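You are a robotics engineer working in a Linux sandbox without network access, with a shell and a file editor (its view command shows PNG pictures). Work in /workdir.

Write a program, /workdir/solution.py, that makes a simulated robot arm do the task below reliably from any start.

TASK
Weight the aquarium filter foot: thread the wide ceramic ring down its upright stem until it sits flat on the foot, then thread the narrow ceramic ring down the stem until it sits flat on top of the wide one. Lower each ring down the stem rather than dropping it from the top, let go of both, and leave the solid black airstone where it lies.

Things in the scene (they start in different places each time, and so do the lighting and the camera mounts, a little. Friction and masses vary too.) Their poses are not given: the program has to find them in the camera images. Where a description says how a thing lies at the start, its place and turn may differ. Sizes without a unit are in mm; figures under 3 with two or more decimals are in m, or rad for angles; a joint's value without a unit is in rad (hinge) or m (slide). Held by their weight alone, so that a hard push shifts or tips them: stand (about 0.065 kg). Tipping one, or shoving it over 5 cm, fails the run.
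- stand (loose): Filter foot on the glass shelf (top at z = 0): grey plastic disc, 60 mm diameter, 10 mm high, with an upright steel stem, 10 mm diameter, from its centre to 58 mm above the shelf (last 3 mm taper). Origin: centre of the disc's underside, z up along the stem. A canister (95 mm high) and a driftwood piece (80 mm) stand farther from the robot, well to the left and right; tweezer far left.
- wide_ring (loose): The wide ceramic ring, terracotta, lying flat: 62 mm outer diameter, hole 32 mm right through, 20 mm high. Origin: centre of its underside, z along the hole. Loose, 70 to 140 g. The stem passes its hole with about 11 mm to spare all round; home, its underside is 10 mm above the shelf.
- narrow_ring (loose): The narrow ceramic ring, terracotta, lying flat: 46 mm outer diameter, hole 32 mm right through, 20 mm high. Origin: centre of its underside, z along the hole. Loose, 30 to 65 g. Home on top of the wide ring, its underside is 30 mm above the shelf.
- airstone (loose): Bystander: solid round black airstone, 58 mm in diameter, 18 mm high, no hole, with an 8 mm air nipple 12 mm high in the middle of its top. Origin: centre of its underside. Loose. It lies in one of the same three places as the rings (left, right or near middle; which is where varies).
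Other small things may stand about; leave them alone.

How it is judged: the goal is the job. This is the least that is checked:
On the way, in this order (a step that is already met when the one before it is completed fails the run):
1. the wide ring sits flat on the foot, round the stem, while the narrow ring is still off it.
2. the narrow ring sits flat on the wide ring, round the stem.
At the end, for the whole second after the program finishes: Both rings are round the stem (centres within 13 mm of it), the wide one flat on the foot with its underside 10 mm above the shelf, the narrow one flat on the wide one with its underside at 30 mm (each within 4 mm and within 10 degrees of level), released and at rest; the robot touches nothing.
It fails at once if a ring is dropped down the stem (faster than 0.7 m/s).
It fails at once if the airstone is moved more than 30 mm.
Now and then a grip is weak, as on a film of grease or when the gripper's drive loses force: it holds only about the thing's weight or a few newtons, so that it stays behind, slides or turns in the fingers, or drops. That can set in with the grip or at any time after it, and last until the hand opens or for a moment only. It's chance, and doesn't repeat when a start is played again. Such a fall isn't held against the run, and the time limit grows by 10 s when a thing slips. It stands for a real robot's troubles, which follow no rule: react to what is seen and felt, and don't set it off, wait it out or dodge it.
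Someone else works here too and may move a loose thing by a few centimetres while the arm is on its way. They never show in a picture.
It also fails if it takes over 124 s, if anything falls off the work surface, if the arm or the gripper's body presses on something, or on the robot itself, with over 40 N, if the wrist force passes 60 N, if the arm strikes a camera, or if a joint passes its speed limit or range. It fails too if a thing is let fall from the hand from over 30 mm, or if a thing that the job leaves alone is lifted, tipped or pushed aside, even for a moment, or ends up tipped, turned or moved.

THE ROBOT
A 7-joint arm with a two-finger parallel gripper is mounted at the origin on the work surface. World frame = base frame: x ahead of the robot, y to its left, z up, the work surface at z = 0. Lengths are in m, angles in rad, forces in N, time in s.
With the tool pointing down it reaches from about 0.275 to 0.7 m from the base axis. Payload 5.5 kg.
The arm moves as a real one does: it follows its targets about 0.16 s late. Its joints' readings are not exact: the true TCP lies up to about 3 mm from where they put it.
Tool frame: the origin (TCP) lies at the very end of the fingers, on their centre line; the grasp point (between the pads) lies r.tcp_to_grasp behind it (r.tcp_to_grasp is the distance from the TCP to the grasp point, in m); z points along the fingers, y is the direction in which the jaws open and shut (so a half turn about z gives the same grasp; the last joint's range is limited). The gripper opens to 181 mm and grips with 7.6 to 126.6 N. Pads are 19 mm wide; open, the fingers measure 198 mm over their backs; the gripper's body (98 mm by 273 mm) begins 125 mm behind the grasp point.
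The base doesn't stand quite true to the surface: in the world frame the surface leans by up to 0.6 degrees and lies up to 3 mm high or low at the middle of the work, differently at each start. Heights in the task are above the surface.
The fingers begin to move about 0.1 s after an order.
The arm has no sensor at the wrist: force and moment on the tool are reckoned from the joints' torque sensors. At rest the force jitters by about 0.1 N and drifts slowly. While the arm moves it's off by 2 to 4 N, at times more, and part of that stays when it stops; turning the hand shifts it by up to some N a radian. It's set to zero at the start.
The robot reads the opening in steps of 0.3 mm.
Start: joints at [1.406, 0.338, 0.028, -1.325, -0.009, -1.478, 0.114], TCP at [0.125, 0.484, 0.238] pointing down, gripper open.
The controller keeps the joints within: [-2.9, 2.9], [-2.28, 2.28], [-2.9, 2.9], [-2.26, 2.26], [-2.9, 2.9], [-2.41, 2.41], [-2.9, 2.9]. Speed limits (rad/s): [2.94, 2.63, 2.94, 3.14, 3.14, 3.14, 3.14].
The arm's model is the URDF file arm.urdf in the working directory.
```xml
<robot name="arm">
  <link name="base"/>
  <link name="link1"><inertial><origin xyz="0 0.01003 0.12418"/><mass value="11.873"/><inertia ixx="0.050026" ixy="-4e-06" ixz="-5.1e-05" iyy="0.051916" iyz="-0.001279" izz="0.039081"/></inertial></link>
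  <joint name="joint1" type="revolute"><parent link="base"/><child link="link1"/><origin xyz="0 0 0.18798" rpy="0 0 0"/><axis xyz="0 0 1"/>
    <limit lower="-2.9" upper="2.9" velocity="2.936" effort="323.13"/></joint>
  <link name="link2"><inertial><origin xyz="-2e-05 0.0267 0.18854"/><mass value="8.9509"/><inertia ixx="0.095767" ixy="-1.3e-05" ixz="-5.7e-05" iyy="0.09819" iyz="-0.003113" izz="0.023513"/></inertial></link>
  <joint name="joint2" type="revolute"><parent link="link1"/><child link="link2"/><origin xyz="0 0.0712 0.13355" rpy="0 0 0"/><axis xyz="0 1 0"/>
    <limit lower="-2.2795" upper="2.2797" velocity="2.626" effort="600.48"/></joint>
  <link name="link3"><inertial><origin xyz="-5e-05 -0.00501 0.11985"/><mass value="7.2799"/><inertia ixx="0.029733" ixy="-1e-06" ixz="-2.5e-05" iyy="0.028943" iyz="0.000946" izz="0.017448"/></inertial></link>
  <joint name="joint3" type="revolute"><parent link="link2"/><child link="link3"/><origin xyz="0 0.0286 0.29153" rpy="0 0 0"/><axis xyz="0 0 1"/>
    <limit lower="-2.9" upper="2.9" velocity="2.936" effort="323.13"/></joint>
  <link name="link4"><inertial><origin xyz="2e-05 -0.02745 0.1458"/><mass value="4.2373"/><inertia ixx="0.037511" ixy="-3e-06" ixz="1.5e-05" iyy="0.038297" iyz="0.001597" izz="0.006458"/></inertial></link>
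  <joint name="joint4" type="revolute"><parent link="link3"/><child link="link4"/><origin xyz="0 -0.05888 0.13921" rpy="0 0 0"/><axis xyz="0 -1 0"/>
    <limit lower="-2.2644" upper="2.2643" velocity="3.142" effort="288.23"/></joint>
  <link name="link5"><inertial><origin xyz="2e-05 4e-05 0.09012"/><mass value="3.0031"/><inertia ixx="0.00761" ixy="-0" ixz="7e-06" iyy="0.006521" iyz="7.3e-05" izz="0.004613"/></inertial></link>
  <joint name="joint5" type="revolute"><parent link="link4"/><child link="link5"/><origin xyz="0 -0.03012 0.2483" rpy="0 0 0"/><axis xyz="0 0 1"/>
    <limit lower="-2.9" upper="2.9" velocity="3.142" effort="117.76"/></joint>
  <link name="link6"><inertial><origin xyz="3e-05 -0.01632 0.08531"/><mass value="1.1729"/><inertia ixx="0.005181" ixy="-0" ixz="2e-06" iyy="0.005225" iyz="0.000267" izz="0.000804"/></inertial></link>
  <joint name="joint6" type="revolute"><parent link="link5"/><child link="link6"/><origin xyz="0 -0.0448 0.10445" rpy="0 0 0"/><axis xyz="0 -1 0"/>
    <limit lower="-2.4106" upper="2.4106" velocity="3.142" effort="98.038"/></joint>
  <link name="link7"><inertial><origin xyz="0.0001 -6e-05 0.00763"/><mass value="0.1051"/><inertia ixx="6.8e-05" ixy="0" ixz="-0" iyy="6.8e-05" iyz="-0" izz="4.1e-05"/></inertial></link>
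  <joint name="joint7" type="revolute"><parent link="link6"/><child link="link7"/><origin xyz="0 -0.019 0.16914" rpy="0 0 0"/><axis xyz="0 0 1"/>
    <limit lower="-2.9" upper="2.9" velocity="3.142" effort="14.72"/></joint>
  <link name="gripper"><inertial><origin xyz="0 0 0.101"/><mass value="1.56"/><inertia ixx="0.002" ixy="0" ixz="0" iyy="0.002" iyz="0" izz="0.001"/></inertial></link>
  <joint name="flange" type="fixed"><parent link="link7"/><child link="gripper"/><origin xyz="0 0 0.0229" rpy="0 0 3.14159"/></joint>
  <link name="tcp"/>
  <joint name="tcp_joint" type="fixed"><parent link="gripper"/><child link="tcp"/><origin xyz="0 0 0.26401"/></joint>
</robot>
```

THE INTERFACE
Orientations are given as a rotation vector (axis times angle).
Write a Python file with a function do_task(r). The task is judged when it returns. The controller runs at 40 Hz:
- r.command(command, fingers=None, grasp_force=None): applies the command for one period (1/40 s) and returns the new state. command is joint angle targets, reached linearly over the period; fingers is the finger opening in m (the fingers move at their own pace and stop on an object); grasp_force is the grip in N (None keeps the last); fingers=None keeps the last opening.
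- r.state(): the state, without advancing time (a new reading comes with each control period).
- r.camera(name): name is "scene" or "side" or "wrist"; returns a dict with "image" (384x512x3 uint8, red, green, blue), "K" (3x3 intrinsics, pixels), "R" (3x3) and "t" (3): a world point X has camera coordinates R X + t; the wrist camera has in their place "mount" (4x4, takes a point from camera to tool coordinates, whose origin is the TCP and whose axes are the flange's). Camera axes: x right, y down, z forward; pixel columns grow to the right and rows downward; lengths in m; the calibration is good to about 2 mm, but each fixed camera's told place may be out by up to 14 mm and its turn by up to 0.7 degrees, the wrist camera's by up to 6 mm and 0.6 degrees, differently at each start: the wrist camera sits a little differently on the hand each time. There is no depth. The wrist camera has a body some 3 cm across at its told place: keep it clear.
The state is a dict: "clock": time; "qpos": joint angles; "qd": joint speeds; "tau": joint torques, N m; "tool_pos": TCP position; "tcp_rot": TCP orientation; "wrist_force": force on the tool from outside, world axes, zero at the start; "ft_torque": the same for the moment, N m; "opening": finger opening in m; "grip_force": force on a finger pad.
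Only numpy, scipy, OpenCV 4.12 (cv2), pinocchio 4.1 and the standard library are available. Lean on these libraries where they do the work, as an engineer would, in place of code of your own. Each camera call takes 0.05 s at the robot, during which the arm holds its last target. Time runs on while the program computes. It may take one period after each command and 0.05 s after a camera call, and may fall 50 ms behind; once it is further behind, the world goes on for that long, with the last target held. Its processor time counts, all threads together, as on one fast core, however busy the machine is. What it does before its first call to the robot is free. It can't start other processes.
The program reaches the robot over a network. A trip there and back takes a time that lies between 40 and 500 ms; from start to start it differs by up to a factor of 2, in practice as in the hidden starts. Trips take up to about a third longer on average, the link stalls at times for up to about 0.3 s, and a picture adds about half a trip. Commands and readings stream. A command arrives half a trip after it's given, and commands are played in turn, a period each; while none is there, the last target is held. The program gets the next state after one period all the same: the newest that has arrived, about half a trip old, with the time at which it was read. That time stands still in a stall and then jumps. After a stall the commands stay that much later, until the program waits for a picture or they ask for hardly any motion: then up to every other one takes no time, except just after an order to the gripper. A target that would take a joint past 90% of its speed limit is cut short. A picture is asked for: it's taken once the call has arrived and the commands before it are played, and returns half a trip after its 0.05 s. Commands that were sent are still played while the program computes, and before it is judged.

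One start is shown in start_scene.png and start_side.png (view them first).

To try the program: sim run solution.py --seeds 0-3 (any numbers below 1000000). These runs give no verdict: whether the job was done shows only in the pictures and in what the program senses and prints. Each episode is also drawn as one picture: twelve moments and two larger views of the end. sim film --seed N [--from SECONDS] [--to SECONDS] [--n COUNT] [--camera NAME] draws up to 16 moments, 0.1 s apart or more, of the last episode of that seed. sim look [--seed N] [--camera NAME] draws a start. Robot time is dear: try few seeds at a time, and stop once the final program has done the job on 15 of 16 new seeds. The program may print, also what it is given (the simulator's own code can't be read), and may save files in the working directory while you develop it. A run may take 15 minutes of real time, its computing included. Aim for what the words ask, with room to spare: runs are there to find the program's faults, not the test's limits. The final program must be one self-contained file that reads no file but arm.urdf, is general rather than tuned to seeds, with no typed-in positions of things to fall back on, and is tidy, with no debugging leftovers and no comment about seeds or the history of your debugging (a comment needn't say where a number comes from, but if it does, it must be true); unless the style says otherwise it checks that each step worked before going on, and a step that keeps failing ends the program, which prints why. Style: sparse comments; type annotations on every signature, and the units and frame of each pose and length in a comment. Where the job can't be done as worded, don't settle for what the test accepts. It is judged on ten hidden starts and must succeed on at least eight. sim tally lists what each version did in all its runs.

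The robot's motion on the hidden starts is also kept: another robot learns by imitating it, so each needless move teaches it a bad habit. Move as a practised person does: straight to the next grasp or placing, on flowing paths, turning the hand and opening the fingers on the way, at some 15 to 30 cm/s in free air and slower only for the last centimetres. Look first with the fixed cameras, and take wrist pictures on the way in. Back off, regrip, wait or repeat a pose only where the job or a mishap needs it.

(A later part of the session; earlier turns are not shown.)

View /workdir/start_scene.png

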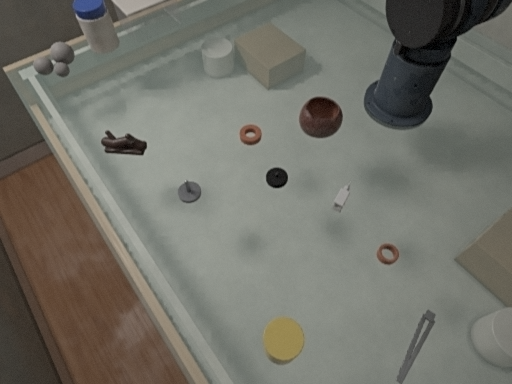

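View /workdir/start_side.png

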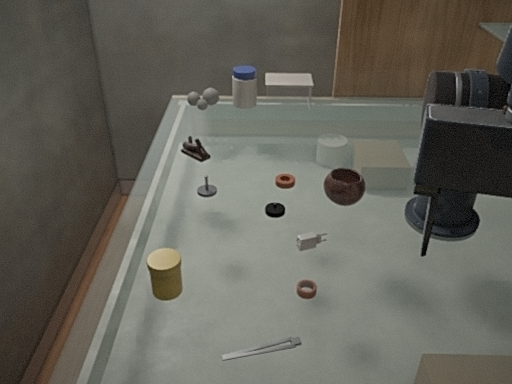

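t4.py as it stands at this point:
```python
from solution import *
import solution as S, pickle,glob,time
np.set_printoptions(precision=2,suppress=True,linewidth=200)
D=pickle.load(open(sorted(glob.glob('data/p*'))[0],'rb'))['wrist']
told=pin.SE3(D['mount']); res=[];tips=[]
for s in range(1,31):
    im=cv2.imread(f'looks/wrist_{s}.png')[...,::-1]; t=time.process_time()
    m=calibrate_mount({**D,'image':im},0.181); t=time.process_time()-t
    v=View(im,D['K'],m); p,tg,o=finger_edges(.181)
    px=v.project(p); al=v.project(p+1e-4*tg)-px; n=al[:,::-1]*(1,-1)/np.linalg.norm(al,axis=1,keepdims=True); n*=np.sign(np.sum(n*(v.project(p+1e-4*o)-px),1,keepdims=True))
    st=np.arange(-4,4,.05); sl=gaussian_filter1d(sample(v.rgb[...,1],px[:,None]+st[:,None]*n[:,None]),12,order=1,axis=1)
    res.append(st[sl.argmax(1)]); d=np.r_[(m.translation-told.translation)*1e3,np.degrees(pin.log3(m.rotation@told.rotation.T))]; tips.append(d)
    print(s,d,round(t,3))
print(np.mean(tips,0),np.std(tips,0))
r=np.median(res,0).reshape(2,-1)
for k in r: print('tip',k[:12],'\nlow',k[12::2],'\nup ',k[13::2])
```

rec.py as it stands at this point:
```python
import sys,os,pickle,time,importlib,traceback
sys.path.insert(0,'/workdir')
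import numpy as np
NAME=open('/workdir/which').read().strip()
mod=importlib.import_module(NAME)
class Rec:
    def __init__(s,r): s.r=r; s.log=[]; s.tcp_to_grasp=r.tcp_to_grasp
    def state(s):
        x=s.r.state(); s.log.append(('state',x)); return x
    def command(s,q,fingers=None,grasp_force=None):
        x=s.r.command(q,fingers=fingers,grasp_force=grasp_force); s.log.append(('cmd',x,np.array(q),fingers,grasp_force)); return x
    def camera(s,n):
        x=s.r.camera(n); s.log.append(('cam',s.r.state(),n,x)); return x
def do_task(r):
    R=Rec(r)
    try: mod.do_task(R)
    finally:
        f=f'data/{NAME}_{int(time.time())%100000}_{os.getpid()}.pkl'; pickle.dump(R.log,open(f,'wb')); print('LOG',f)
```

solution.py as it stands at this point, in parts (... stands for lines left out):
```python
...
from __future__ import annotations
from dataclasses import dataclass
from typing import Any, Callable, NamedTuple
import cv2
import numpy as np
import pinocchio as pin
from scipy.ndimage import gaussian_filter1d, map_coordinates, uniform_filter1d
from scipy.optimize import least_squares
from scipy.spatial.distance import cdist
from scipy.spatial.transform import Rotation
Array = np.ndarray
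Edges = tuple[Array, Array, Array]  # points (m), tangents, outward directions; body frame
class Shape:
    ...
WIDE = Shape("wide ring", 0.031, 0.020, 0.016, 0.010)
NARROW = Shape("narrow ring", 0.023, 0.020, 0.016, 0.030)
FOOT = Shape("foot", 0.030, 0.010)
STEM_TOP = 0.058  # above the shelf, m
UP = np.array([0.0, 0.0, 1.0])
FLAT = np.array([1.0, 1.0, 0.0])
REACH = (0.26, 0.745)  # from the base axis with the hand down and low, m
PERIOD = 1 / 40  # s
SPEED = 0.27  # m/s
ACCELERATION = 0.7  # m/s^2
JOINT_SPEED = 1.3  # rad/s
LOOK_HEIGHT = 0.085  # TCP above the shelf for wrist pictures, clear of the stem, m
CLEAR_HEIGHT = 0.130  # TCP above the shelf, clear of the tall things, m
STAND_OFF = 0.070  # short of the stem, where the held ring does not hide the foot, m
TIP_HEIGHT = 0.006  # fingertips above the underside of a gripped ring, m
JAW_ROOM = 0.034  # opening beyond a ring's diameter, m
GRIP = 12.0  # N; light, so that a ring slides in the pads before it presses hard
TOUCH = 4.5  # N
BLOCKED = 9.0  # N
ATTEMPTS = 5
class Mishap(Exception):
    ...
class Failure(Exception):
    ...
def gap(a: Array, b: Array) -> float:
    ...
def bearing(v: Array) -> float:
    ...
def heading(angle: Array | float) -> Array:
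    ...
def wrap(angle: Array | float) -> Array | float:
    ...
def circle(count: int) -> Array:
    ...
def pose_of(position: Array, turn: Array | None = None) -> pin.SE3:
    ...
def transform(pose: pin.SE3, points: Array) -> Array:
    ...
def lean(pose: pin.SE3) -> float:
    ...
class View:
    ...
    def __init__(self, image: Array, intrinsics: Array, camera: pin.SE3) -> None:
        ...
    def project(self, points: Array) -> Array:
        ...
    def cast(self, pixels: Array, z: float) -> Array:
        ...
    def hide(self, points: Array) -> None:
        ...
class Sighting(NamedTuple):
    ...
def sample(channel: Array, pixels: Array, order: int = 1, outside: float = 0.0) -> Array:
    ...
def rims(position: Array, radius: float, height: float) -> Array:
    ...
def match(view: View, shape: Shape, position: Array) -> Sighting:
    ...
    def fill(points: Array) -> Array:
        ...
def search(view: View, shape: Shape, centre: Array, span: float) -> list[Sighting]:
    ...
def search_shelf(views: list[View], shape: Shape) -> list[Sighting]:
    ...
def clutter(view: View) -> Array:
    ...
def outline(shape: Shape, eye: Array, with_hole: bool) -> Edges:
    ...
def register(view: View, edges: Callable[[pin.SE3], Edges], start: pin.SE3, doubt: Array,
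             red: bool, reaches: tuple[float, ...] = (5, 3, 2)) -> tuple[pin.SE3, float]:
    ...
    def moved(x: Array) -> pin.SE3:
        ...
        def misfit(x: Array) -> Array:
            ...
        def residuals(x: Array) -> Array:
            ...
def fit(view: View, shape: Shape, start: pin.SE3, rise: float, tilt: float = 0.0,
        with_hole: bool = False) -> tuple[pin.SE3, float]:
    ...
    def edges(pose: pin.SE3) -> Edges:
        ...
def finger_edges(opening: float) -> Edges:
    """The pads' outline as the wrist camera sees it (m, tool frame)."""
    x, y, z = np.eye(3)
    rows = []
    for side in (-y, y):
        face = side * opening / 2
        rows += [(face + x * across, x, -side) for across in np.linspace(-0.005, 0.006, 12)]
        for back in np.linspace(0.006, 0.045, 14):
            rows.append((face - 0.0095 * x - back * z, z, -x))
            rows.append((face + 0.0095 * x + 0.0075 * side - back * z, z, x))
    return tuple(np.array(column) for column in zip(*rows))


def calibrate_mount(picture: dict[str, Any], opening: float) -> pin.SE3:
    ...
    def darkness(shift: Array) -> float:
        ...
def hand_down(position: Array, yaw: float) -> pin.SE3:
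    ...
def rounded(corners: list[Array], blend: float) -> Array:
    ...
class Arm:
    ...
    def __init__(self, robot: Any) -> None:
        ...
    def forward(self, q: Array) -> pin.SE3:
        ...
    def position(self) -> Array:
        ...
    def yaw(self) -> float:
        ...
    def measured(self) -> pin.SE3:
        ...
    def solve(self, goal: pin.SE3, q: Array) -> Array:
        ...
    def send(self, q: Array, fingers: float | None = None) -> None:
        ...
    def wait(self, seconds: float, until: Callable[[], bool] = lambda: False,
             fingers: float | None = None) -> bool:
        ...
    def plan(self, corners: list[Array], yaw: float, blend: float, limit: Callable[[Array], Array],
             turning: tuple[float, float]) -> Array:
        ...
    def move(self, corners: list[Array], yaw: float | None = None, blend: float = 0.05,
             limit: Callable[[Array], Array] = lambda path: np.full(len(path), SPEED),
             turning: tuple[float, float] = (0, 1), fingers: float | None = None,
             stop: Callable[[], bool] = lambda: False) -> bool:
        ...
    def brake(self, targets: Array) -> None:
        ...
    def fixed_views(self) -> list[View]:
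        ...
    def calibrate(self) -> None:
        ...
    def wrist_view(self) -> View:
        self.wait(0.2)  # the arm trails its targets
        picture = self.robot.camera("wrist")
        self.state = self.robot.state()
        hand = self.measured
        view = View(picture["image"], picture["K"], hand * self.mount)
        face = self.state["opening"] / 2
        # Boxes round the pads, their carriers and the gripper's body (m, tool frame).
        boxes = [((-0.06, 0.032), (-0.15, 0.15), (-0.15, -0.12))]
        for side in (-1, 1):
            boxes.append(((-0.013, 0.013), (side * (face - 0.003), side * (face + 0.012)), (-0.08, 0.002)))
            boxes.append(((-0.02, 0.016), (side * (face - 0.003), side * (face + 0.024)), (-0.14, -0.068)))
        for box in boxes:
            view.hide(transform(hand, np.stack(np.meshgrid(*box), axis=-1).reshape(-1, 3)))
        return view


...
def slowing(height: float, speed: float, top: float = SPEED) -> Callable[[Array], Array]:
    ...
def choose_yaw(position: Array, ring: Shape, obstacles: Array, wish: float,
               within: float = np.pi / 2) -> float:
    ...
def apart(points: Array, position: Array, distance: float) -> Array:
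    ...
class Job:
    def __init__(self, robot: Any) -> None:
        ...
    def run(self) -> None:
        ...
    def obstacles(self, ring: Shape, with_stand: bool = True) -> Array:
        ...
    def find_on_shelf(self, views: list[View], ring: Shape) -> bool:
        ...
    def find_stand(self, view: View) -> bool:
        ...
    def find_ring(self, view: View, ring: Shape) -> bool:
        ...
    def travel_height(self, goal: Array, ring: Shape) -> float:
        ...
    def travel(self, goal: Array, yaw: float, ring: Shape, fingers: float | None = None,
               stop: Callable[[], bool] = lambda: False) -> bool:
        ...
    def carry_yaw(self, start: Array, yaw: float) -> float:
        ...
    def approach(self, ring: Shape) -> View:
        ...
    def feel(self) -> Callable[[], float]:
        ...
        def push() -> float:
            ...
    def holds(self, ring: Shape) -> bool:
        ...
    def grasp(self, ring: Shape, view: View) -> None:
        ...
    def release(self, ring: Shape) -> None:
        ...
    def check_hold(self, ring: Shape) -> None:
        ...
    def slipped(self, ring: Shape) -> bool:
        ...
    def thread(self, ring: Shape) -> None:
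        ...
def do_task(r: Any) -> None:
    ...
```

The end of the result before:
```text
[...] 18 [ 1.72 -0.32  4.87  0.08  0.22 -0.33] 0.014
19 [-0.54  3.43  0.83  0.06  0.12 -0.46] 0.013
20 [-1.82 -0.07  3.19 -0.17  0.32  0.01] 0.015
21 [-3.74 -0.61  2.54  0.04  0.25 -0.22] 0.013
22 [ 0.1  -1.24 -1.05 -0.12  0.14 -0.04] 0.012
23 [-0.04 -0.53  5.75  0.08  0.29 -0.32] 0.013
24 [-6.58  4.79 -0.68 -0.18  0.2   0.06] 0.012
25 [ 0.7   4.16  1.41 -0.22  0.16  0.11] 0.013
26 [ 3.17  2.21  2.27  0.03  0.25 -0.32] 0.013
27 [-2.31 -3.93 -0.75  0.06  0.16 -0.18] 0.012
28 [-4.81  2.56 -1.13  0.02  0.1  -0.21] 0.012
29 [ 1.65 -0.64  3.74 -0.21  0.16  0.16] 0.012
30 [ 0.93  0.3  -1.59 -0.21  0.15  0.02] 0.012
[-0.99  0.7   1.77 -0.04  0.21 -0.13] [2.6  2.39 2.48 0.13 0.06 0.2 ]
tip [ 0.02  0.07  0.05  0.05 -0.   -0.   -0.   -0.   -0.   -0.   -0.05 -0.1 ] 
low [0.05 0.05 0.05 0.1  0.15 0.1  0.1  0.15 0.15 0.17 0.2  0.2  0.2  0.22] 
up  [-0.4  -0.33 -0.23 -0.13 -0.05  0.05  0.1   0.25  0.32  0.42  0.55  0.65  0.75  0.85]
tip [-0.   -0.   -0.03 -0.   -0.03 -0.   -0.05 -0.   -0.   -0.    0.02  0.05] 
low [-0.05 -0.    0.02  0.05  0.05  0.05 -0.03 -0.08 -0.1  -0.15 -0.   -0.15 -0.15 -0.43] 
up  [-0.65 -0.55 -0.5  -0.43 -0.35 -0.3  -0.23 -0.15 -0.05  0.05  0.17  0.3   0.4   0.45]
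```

```bash
cd /workdir; sed -i 's/face + 0.0095 \* x + 0.0075 \* side - back \* z/face + 0.0095 * x + (0.0065 + 0.042 * back) * side - back * z/' solution.py; python3 t4.py | tail -7; cat > t5.py <<'E'
from solution import *
import pickle,glob,time,sys
np.set_printoptions(precision=1,suppress=True,linewidth=200)
class Fake:
    def __init__(s,e): s.e=e
    def state(s): return s.e[1]
    def camera(s,n): return s.e[3]
    def command(s,*a,**k): return s.e[1]
def view_of(e,mount):
    a=Arm(Fake(e)); a.mount=mount; return a.wrist_view(),a
if __name__=='__main__':
  ims=[]
  for f in sorted(glob.glob('data/v0_*')):
    L=pickle.load(open(f,'rb')); C=[e for e in L if e[0]=='cam' and e[2]=='wrist']
    m=calibrate_mount(C[0][3],C[0][1]['opening']); print(f,(m.translation-C[0][3]['mount'][:3,3])*1e3)
    for k,e in enumerate(C[1:]):
        v,a=view_of(e,m); h=a.measured.translation
        im=e[3]['image'][...,::-1].copy(); im[v.hidden>0,0]=200
        for p in v.project(clutter(v)).round().astype(int): im[p[1],p[0]]=(0,0,255)
        ims.append(im)
        if k in(0,3):
            sh=WIDE if k==0 else NARROW; s=search(v,sh,h*FLAT,.1)[0]
            for hole in(0,1):
                t=time.process_time();p,q=fit(v,sh,pose_of(s.position),.02,0,hole); print(' ring',hole,p.translation*1e3,round(q,2),round(time.process_time()-t,3))
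        if k in(1,4):
            sh=WIDE if k==1 else NARROW
            for hole,tilt in((0,0),(1,0),(1,.1)):
                p,q=fit(v,sh,pose_of(h-UP*.008),.02,tilt,hole); print(' held',hole,(p.translation-h)*1e3,round(q,2),np.degrees(pin.log3(p.rotation)))
        if k in(1,4,6):
            sh=FOOT if k==1 else WIDE; s=search(v,sh,h*FLAT+UP*sh.seat,.12); s=[x for x in s if gap(x.position,h)>.03][0]
            p,q=fit(v,sh,pose_of(s.position),.02); print(' stand',p.translation*1e3,round(q,2))
    prev=None
    for e in L:
        if e[0]=='cmd':
            s=e[1]
            if prev is not None and s['grip_force']>5 and prev['grip_force']<=5: print('grasp',s['tool_pos']*1e3)
            if prev is not None and s['wrist_force'][2]>5>=prev['wrist_force'][2] and s['tool_pos'][2]>.01: print('touch',s['tool_pos']*1e3)
            prev=s
  cv2.imwrite('m.png',np.vstack([np.hstack([ims[i+k] for i in(0,1,3,4)]) for k in(0,7)]))
E
python3 t5.py
```

View /workdir/m.png

```text
[-0.35  0.69  2.   -0.03  0.05 -0.14] [2.57 2.41 2.48 0.12 0.07 0.2 ]
tip [ 0.05  0.05  0.05  0.05 -0.   -0.   -0.   -0.   -0.   -0.   -0.03 -0.1 ] 
low [0.05 0.1  0.05 0.1  0.15 0.1  0.1  0.15 0.1  0.15 0.15 0.15 0.15 0.2 ] 
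up  [0.05 0.07 0.1  0.1  0.1  0.12 0.12 0.17 0.15 0.2  0.2  0.2  0.25 0.22]
tip [-0.03 -0.   -0.   -0.03 -0.05 -0.05 -0.05 -0.    0.02  0.05  0.05  0.05] 
low [-0.05 -0.   -0.03  0.02 -0.   -0.   -0.1  -0.13 -0.15 -0.2  -0.1  -0.25 -0.28 -0.55] 
up  [-0.2  -0.15 -0.15 -0.15 -0.15 -0.15 -0.15 -0.13 -0.15 -0.1  -0.1  -0.1  -0.05 -0.05]
data/v0_13967_7398.pkl [1.4 4.7 2. ]
 ring 0 [486.1 218.4 -10.9] 1.0 0.006
 ring 1 [486.7 218.6  -8.6] 0.89 0.006
 held 0 [  0.2   0.2 -17.2] 0.39 [0. 0. 0.]
 held 1 [  1.8   0.6 -10.2] 0.51 [0. 0. 0.]
 held 1 [  0.6   0.3 -13.3] 0.69 [-0.8  4.5  0. ]
 stand [671.4 146.5 -11. ] 1.0
 ring 0 [440.8  96.2 -13.5] 1.0 0.006
 ring 1 [441.9  96.4  -9.7] 0.89 0.007
 held 0 [ -0.    0.2 -19.1] 0.44 [0. 0. 0.]
 held 1 [  2.3   0.7 -10. ] 0.51 [0. 0. 0.]
 held 1 [  0.8   0.4 -14.1] 0.71 [-0.9  4.5 -0. ]
 stand [676.1 150.9   2.8] 1.0
 stand [670.5 153.6  -5.3] 1.0
grasp [484.2 222.1   8.3]
touch [669.5 151.8  16.4]
grasp [440.4 101.2   8.3]
touch [673.5 155.7  35.7]
data/v0_13967_7399.pkl [ 3.3 -0.8  0.6]
 ring 0 [ 469.1 -225.1  -16.5] 1.0 0.006
 ring 1 [ 469.6 -225.1  -13.8] 0.97 0.006
 held 0 [  2.7  -0.3 -21.6] 0.45 [0. 0. 0.]
 held 1 [  4.2  -0.2 -15. ] 0.53 [0. 0. 0.]
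 held 1 [  3.1  -0.2 -17.7] 0.72 [0.2 3.8 0. ]
 stand [707.  -41.4  -9.7] 1.0
 ring 0 [468.7  99.5 -16.9] 1.0 0.005
 ring 1 [469.3  99.9 -13.9] 0.95 0.006
 held 0 [  1.   -0.1 -21.9] 0.52 [0. 0. 0.]
 held 1 [  3.4  -0.1 -12.5] 0.57 [0. 0. 0.]
 held 1 [  2.   -0.1 -15.8] 0.73 [ 0.2  4.1 -0. ]
 stand [712.6 -42.4   5.3] 0.94
 stand [709.  -42.9  -6.3] 1.0
grasp [ 467.3 -224.9    8.3]
touch [705.3 -42.4  19.3]
grasp [467.8 101.3   8.1]
touch [710.3 -43.2  36.8]
```

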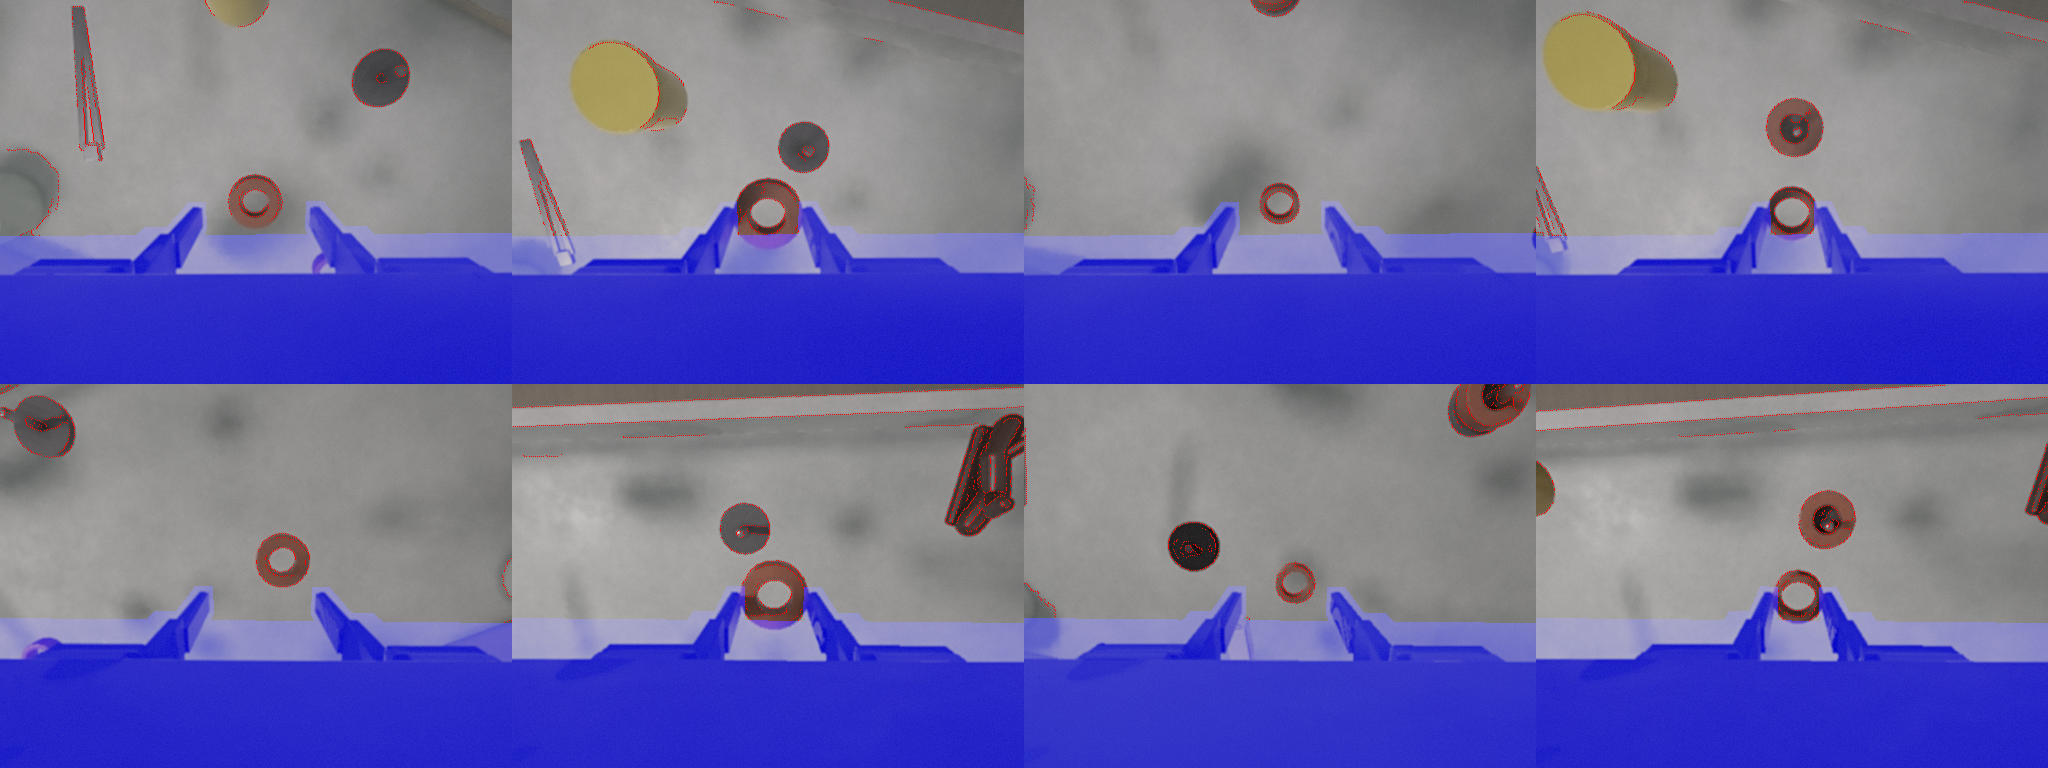

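```bash
cd /workdir; sed -i 's/boxes = \[((-0.06, 0.032), (-0.15, 0.15), (-0.15, -0.12))\]/boxes = [((-0.06, 0.019), (-0.15, 0.15), (-0.135, -0.12))]/' solution.py; cat > cal.py <<'E'
from solution import *
def do_task(r):
    j=Job(r); a=j.arm; p=j.rings[WIDE]*FLAT; y=bearing(p); x=heading(y); l=heading(y+np.pi/2)
    j.travel(p+UP*.2,y,WIDE,fingers=.181)
    def pic(): a.wait(.6); return a.wrist_view()
    v=pic(); j.find_ring(v,WIDE); p=j.rings[WIDE]*FLAT
    for off,f in (((0,0,.13),.15),((0,.15,.13),.12),((0,-.15,.13),.09),((-.13,0,.13),.06),((-.07,0,.13),.03),((0,0,.08),.12),((0,0,.04),.12),((0,0,.012),.12)):
        a.move([p+x*off[0]+l*off[1]+UP*off[2]],fingers=f); pic()
    for z in np.arange(.012,-.008,-.0015*PERIOD):
        a.send(a.solve(hand_down(p+UP*z,y),a.q))
        if z>.0119: push=j.feel()
        if push()>5: break
    print('shelf',a.measured.translation); a.move([p+UP*.03])
E
echo cal > which; sim run rec.py --seeds 3-4
```

```text
seed 3: ran (38.14 s, 0.13 s of it while the program computed)
  peaks (forces smoothed over 0.04 s; joint_speed as a share of its limit): {'wrist_N': 23.87, 'joint_speed': 0.21}; upsets: ['wide_ring was moved 25 mm at 3.6 s']
  printed:
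    shelf [ 0.47515702  0.1090266  -0.00381085]
    LOG data/cal_14285_9710.pkl
seed 4: ran (36.95 s, 0.12 s of it while the program computed)
  peaks (forces smoothed over 0.04 s; joint_speed as a share of its limit): {'wrist_N': 9.05, 'joint_speed': 0.29}
  printed:
    shelf [0.61307408 0.22263493 0.00084411]
    LOG data/cal_14285_9711.pkl
seed 3 drawn, picture: /workdir/pics/film_6_3.png
seed 4 drawn, picture: /workdir/pics/film_6_4.png
2 run
```

```bash
cd /workdir; cat > t6.py <<'E'
from t5 import *
np.set_printoptions(precision=2,suppress=True,linewidth=200)
def meas(v,raw,pts,tg,o,g):
    px=v.project(pts); al=v.project(pts+1e-4*tg)-px; n=al[:,::-1]*(1,-1)/np.linalg.norm(al,axis=1,keepdims=True); n*=np.sign(np.sum(n*(v.project(pts+1e-4*o)-px),1,keepdims=True))
    st=np.arange(-5,5,.05); pr=sample(v.rgb[...,1],px[:,None]+st[:,None]*n[:,None])
    sl=gaussian_filter1d(pr**g,12,order=1,axis=1)
    return st[sl.argmax(1)],np.mean(sample(raw,px[:,None]+st[::10,None]*n[:,None]),0)
for f,z0 in zip(sorted(glob.glob('data/cal_*')),(-.0035,.001)):
    L=pickle.load(open(f,'rb')); C=[e for e in L if e[0]=='cam' and e[2]=='wrist']
    m=calibrate_mount(C[0][3],C[0][1]['opening']); print(f,(m.translation-C[0][3]['mount'][:3,3])*1e3)
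    for e in C[1:]:
        v,a=view_of(e,m); h=a.measured.translation; raw=e[3]['image'][...,1].astype('f4')
        s=search(v,WIDE,h*FLAT,.2)
        if not s: continue
        p,q=fit(v,WIDE,pose_of(s[0].position),.03); p0,_=fit(v,WIDE,pose_of(s[0].position*FLAT+UP*z0),0,0,True)
        P,T,O=outline(WIDE,p0.actInv(v.eye),True); r,pr=meas(v,raw,transform(p0,P),T,O,1); r2,_=meas(v,raw,transform(p0,P),T,O,2.2)
        op=e[1]['opening']; m2=calibrate_mount(e[3],op)
        print((h*1e3).round(),'free',p.translation*1e3,'fix',p0.translation[:2]*1e3,'px',v.project(p0.translation).round(),'outer/inner',np.array([np.median(r[:64]),np.median(r[64:]),np.median(r2[:64]),np.median(r2[64:])]),'op',round(op,4),(m2.translation-m.translation)*1e3)
    r,pr=meas(v,raw,transform(p0,P[:64]),T[:64],O[:64],1);print(pr.round())
E
python3 t6.py
```

```text
data/cal_14285_9710.pkl [-1.28 -0.15  3.93]
[492.  87. 200.] free [474.17 109.28 -18.07] fix [477.11 109.17] px [244. 180.] outer/inner [-0.65 -0.1  -0.4   0.2 ] op 0.1809 [0.12 1.24 0.04]
[475. 109. 130.] free [474.09 109.   -16.66] fix [476.8  109.67] px [259. 181.] outer/inner [-0.85 -0.1  -0.55  0.17] op 0.1499 [-0.17  0.95  0.08]
[449. 257. 130.] free [475.01 105.09 -17.51] fix [476.79 111.3 ] px [368. 181.] outer/inner [-0.95 -0.43 -0.7  -0.15] op 0.1201 [ 0.12  0.87 -0.22]
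[501. -39. 130.] free [472.48 113.64 -18.47] fix [476.63 108.33] px [149. 181.] outer/inner [-1.08 -0.48 -0.75 -0.1 ] op 0.09 [-0.33  0.7   0.01]
[347.  87. 130.] free [477.65 109.87 -13.27] fix [476.52 109.62] px [259.  80.] outer/inner [-0.75 -0.3  -0.55 -0.03] op 0.0599 [-1.14  0.79  0.96]
[406.  97. 130.] free [476.37 109.52 -12.85] fix [476.53 109.49] px [259. 129.] outer/inner [-0.65 -0.15 -0.4   0.15] op 0.0301 [-2.5   0.82  2.43]
[475. 109.  80.] free [474.27 109.41 -14.28] fix [476.67 110.05] px [259. 190.] outer/inner [-0.95 -0.15 -0.65  0.1 ] op 0.1201 [ 0.06  0.89 -0.06]
[475. 109.  40.] free [474.21 109.66 -12.89] fix [476.56 110.25] px [259. 199.] outer/inner [-1.03 -0.2  -0.75  0.1 ] op 0.1201 [-0.07  0.82 -0.28]
[475. 109.  12.] free [474.12 109.93 -12.06] fix [476.52 110.6 ] px [259. 207.] outer/inner [-1.2  -0.25 -0.95  0.05] op 0.1201 [-0.04  0.7  -0.16]
[ 81.  81.  82.  82.  84.  88.  95. 105. 116. 126. 133. 138. 141. 142. 142. 142. 142. 141. 141. 141.]
data/cal_14285_9711.pkl [-2.51  0.01 -3.08]
[608. 222. 200.] free [612.49 222.29 -14.01] fix [614.59 223.16] px [259. 168.] outer/inner [-0.7  -0.25 -0.4   0.05] op 0.1809 [0.15 0.12 0.06]
[613. 223. 130.] free [611.98 222.38 -12.1 ] fix [614.29 223.34] px [259. 181.] outer/inner [-0.85 -0.35 -0.5  -0.05] op 0.1499 [-0.01  0.11  0.18]
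[562. 363. 130.] free [613.57 217.09 -13.86] fix [614.34 223.97] px [368. 180.] outer/inner [-1.05 -0.6  -0.7  -0.28] op 0.1201 [-0.05  0.3  -0.17]
[665.  82. 130.] free [609.54 226.83 -15.37] fix [614.91 221.96] px [150. 181.] outer/inner [-1.1  -0.5  -0.75 -0.15] op 0.09 [-0.33  0.35 -0.09]
[491. 178. 130.] free [615.32 223.85 -10.25] fix [613.87 223.39] px [259.  80.] outer/inner [-0.83 -0.15 -0.55  0.15] op 0.0599 [-0.96  0.49  1.03]
[548. 199. 130.] free [614.1  223.15  -8.95] fix [614.11 223.18] px [259. 128.] outer/inner [-0.7 -0.1 -0.4  0.2] op 0.0301 [-2.34  0.12  4.55]
[613. 223.  80.] free [611.74 222.64 -10.57] fix [614.14 223.63] px [259. 189.] outer/inner [-1.08 -0.4  -0.73 -0.1 ] op 0.1201 [ 0.05  0.28 -0.19]
[613. 222.  40.] free [611.77 222.55  -9.22] fix [614.15 223.55] px [259. 198.] outer/inner [-1.15 -0.5  -0.8  -0.15] op 0.1201 [ 0.02  0.26 -0.24]
[613. 221.  11.] free [611.43 223.04  -8.44] fix [613.85 223.93] px [258. 205.] outer/inner [-1.25 -0.45 -0.9  -0.15] op 0.1201 [ 0.03  0.31 -0.15]
[ 77.  76.  76.  77.  79.  85.  95. 108. 122. 134. 144. 150. 153. 154. 154. 154. 154. 154. 154. 154.]
```

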